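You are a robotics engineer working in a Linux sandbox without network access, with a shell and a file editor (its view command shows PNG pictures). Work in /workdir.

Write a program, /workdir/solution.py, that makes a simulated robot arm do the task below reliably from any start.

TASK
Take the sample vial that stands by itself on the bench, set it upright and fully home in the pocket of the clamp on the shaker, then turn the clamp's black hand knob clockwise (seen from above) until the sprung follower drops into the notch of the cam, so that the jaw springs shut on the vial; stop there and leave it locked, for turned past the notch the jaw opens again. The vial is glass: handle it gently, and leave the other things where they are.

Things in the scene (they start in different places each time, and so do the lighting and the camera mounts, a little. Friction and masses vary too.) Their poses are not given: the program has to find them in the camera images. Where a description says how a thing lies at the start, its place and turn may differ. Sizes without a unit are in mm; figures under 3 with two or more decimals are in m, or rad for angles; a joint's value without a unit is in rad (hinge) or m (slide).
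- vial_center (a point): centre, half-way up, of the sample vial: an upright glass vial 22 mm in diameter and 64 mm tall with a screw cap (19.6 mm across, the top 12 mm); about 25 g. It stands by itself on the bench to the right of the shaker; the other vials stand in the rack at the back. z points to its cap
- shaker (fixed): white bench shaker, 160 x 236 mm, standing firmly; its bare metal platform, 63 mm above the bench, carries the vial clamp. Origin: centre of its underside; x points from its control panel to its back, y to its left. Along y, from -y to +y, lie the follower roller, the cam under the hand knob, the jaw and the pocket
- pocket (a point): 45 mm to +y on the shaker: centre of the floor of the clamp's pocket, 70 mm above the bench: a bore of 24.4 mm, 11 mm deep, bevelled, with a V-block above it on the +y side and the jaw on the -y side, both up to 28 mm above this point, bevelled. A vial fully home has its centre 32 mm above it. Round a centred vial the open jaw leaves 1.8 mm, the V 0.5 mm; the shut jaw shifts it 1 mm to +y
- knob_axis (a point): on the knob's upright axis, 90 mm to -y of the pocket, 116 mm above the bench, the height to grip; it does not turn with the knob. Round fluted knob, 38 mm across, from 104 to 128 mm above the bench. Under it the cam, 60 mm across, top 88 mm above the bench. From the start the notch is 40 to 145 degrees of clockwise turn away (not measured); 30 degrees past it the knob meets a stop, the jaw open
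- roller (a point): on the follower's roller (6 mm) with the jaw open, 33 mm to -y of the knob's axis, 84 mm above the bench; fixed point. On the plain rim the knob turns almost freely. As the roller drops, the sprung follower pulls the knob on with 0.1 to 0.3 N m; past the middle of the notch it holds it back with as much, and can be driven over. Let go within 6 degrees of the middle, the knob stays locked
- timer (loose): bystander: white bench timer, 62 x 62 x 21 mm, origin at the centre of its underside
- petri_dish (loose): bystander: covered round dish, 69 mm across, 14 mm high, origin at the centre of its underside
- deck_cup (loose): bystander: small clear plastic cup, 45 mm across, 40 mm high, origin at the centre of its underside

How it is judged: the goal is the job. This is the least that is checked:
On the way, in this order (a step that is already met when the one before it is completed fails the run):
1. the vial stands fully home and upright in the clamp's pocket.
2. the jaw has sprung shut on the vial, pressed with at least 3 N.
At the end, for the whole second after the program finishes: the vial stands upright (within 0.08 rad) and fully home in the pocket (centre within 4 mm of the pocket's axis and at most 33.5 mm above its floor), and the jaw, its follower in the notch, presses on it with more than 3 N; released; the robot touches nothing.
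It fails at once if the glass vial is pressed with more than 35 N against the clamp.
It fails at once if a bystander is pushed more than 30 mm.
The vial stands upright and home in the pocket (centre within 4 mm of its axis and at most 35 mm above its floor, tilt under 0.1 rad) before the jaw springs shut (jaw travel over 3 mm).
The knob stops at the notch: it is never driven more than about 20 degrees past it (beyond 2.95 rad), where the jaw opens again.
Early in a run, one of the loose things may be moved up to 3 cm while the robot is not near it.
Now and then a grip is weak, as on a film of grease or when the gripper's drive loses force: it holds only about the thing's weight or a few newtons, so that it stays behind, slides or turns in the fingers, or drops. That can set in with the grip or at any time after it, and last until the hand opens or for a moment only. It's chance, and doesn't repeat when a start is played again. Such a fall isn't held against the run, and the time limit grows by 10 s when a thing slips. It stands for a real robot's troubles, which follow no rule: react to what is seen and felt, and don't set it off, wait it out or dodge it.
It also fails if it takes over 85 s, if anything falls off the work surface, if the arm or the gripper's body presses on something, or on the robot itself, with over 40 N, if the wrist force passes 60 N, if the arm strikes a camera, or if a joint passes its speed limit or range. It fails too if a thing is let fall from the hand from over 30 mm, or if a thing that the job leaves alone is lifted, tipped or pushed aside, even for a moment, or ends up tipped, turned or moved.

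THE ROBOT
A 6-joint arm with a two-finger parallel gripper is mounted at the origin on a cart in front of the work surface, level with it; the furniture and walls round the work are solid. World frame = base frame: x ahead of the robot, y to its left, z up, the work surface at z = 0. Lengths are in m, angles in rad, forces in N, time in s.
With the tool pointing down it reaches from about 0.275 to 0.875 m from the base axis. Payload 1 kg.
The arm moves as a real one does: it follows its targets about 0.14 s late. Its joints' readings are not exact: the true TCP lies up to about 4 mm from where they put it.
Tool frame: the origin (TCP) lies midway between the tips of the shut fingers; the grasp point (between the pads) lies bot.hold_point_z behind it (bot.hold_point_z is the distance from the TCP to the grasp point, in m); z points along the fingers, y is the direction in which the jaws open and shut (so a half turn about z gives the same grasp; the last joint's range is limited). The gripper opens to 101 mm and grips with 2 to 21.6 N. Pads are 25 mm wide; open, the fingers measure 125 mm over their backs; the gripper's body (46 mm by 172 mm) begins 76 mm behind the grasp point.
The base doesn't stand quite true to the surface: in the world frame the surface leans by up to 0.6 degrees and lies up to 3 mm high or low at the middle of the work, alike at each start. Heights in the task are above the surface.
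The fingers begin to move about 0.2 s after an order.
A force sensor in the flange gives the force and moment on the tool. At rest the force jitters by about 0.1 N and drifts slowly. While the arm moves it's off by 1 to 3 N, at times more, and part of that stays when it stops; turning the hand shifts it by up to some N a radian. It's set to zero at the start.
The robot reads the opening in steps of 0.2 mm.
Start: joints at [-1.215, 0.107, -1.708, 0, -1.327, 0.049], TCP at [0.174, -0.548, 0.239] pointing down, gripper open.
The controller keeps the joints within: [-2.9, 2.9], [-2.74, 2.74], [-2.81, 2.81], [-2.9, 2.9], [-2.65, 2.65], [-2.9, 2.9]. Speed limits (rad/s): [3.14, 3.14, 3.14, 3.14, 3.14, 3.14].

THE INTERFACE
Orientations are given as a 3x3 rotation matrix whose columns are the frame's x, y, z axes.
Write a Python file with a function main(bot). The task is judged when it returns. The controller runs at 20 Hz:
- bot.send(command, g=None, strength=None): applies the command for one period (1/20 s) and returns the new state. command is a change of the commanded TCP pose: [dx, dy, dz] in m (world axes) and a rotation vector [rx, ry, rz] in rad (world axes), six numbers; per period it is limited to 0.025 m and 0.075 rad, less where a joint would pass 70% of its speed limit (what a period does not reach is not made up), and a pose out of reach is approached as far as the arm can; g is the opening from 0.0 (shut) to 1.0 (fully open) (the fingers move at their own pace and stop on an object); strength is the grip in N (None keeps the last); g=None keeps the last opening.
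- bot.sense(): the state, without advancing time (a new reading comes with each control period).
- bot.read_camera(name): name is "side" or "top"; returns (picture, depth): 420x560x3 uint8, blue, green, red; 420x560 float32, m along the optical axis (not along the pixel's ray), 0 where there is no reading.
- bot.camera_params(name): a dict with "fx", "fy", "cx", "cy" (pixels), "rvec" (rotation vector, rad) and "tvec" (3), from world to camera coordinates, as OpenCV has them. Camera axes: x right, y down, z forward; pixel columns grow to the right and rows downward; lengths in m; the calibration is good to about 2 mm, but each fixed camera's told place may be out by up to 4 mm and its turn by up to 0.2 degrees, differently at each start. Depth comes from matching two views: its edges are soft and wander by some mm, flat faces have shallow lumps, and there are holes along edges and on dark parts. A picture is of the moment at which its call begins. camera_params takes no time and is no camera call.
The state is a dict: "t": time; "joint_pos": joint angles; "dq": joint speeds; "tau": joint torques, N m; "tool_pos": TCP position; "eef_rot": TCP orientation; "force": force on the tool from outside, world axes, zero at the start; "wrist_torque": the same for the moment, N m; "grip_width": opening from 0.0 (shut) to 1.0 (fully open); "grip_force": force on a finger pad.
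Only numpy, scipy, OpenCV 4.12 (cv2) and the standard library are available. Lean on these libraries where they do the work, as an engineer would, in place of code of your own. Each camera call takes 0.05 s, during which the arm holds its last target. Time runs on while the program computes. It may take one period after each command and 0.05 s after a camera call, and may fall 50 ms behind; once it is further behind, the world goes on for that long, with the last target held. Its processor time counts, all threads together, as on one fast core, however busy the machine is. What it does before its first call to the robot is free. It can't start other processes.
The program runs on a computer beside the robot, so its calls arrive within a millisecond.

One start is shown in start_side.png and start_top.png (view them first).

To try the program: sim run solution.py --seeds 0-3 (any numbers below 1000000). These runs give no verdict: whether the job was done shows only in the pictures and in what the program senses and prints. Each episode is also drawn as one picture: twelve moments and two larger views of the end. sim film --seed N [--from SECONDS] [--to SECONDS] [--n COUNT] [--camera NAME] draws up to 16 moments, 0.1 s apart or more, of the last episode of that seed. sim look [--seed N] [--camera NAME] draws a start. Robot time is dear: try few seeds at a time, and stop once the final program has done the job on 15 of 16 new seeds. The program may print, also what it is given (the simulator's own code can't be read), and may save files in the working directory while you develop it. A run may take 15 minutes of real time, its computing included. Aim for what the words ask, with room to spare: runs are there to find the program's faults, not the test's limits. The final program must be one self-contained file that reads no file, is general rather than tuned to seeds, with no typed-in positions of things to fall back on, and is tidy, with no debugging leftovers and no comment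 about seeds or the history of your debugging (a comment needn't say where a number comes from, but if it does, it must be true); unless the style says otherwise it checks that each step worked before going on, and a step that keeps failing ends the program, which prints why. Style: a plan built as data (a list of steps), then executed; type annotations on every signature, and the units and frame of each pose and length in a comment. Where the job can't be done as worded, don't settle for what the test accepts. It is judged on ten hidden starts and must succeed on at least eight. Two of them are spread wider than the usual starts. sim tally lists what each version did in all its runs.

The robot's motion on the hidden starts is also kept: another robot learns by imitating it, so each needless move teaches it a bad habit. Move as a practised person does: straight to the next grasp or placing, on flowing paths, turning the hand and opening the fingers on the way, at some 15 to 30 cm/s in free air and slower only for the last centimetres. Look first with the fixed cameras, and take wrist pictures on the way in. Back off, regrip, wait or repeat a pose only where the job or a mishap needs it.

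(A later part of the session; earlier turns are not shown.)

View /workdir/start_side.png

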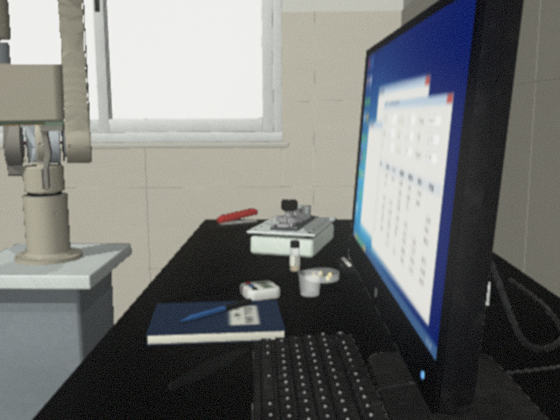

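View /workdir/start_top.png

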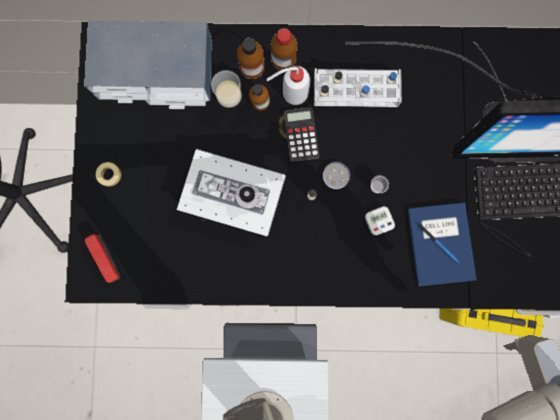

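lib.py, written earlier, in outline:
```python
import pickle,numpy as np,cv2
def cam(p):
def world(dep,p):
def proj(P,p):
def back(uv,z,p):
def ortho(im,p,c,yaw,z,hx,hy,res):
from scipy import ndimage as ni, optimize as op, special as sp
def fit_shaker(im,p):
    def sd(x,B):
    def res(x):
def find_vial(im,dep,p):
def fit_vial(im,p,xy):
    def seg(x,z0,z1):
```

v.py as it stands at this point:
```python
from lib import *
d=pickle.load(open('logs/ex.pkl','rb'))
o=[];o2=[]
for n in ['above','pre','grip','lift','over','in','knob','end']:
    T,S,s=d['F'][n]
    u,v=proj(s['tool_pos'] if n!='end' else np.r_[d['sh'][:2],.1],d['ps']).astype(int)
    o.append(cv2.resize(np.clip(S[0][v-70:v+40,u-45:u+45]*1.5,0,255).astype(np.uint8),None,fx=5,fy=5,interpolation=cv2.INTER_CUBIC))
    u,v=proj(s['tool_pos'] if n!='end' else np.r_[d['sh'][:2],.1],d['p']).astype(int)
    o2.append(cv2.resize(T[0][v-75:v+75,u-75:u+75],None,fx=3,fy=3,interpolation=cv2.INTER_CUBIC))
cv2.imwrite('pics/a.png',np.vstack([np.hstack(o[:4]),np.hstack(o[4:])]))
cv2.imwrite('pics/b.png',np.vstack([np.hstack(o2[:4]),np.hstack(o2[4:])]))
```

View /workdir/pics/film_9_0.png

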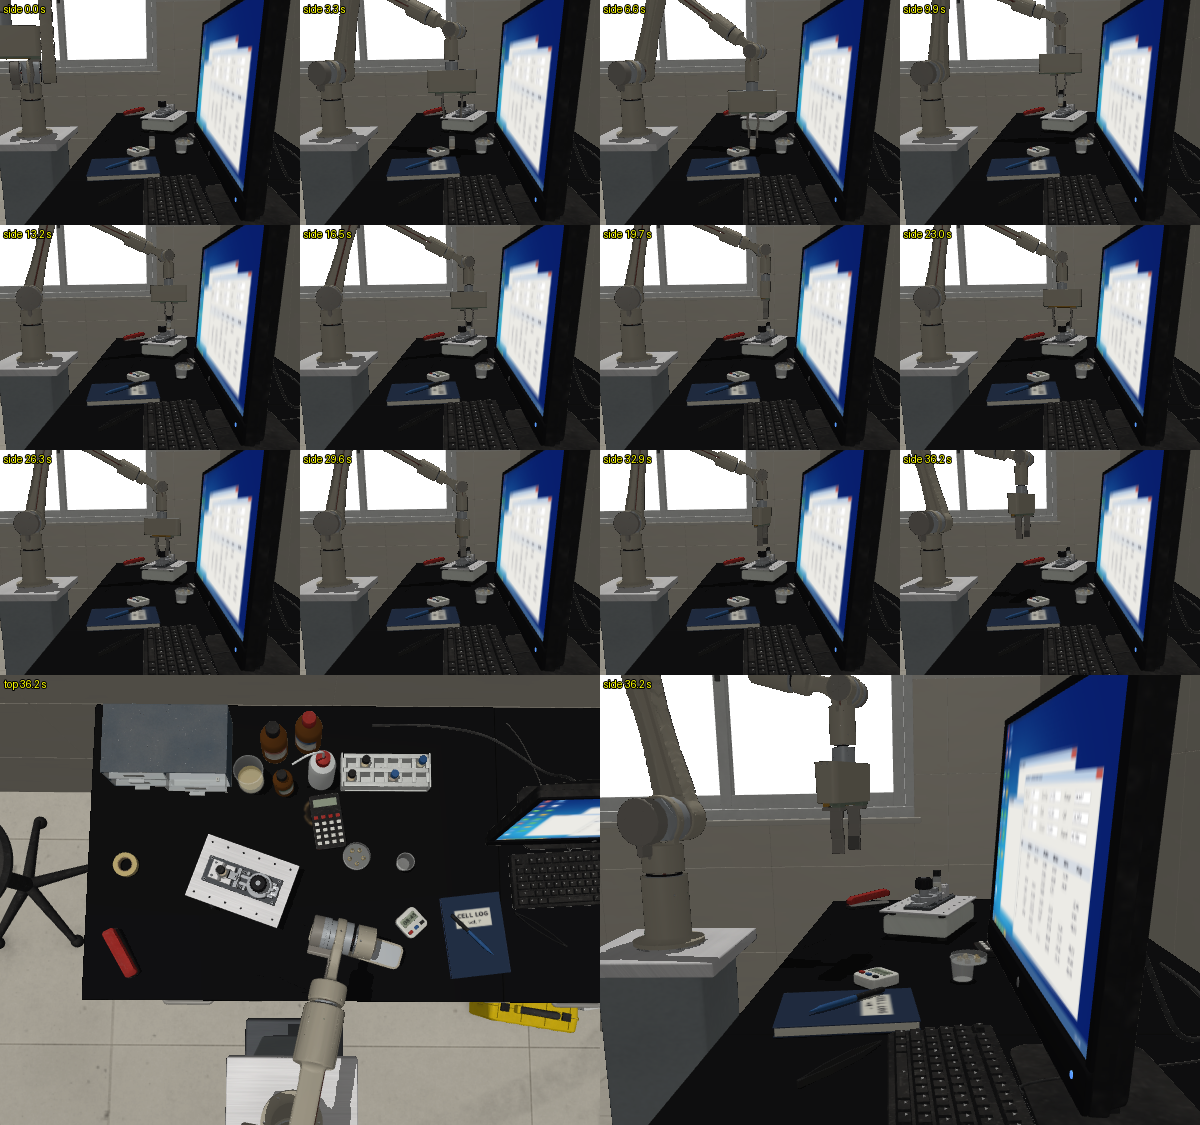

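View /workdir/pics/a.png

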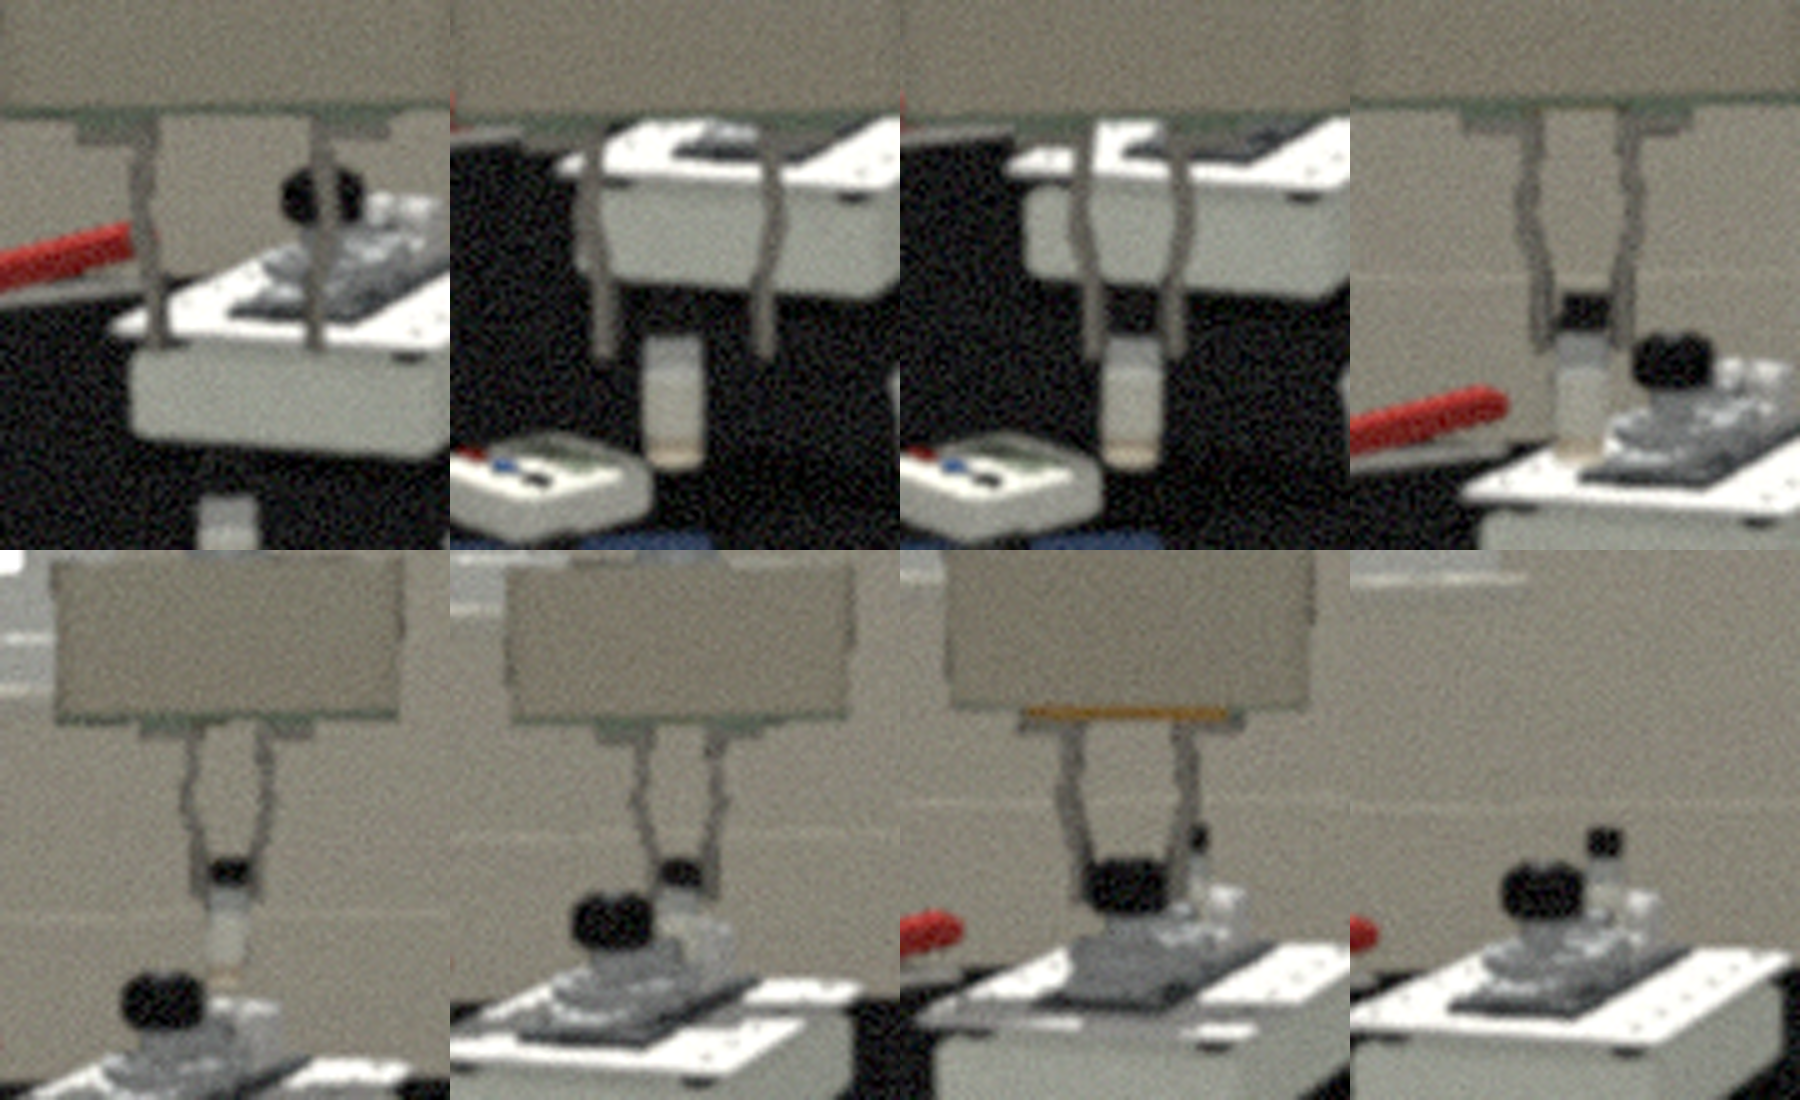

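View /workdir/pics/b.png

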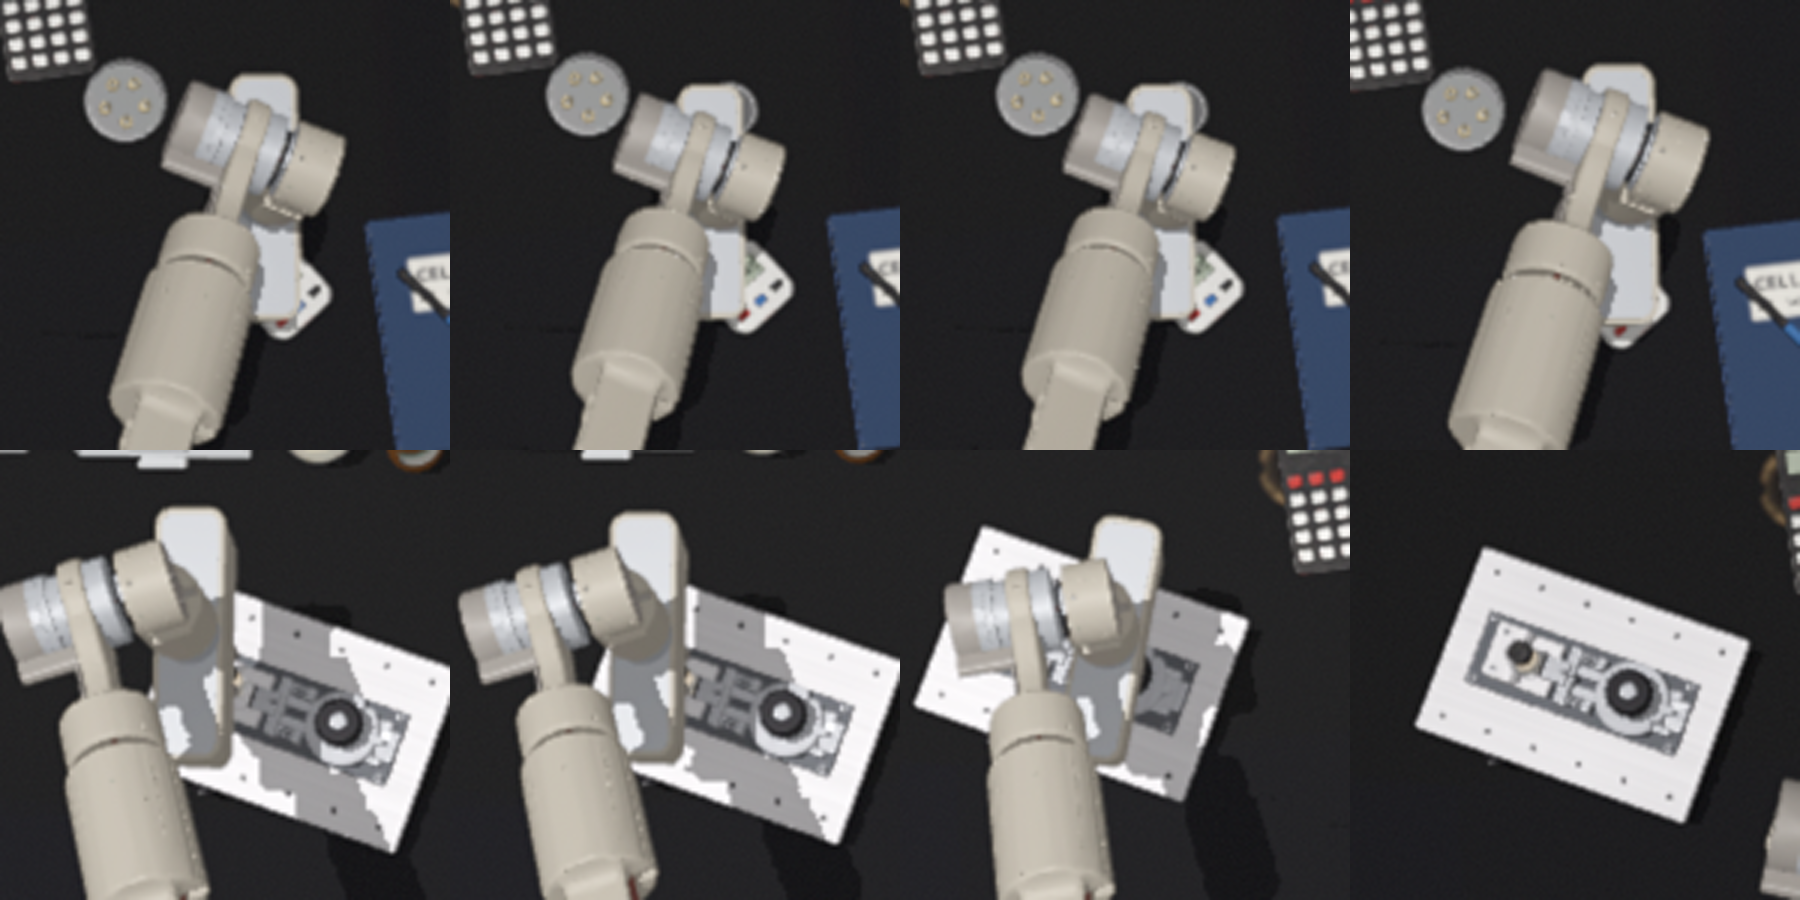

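```bash
cd /workdir; cat > plot.py <<'E'
import numpy as np,cv2
def plot(series,W=900,H=260,title='',yl=None):
    im=np.full((H,W,3),255,np.uint8)
    X=np.concatenate([s[0] for s in series]);Y=np.concatenate([s[1] for s in series])
    x0,x1=X.min(),X.max()+1e-9;y0,y1=yl or (Y.min(),Y.max()+1e-9)
    fx=lambda x:(50+(np.array(x)-x0)/(x1-x0)*(W-60));fy=lambda y:(H-20-(np.array(y)-y0)/(y1-y0)*(H-35))
    for t in np.linspace(x0,x1,11):cv2.line(im,(int(fx(t)),0),(int(fx(t)),H-20),(225,)*3);cv2.putText(im,f'{t:.1f}',(int(fx(t))-15,H-5),0,.35,(0,0,0))
    for t in np.linspace(y0,y1,9):cv2.line(im,(50,int(fy(t))),(W,int(fy(t))),(225,)*3);cv2.putText(im,f'{t:.2f}',(2,int(fy(t))),0,.35,(0,0,0))
    for s,c in zip(series,[(200,0,0),(0,0,220),(0,150,0),(0,150,200),(150,0,150)]*9):
        P=np.c_[fx(s[0]),fy(s[1])].astype(np.int32);cv2.polylines(im,[P],False,c,1,cv2.LINE_AA)
        for p in P:cv2.circle(im,tuple(map(int,p)),2,c,-1)
    cv2.putText(im,title,(60,12),0,.45,(0,0,0));return im
E
cat > v.py <<'E'
from lib import *
from plot import plot
L=[s for s in pickle.load(open('logs/ex.pkl','rb'))['L'] if s['tag']=='turn']
a=np.array([80.2-np.degrees(np.arctan2(s['eef_rot'][1,0],s['eef_rot'][0,0])) for s in L])
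cv2.imwrite('pics/a.png',np.vstack([plot([(a,[s['wrist_torque'][2] for s in L]),(a,[s['tau'][5] for s in L])],1400,500,'Tz, tau6'),plot([(a,[80.2-np.degrees(s['yaw']) for s in L]-a)],1400,300,'lag')]))
E
python3 v.py
```

View /workdir/pics/a.png

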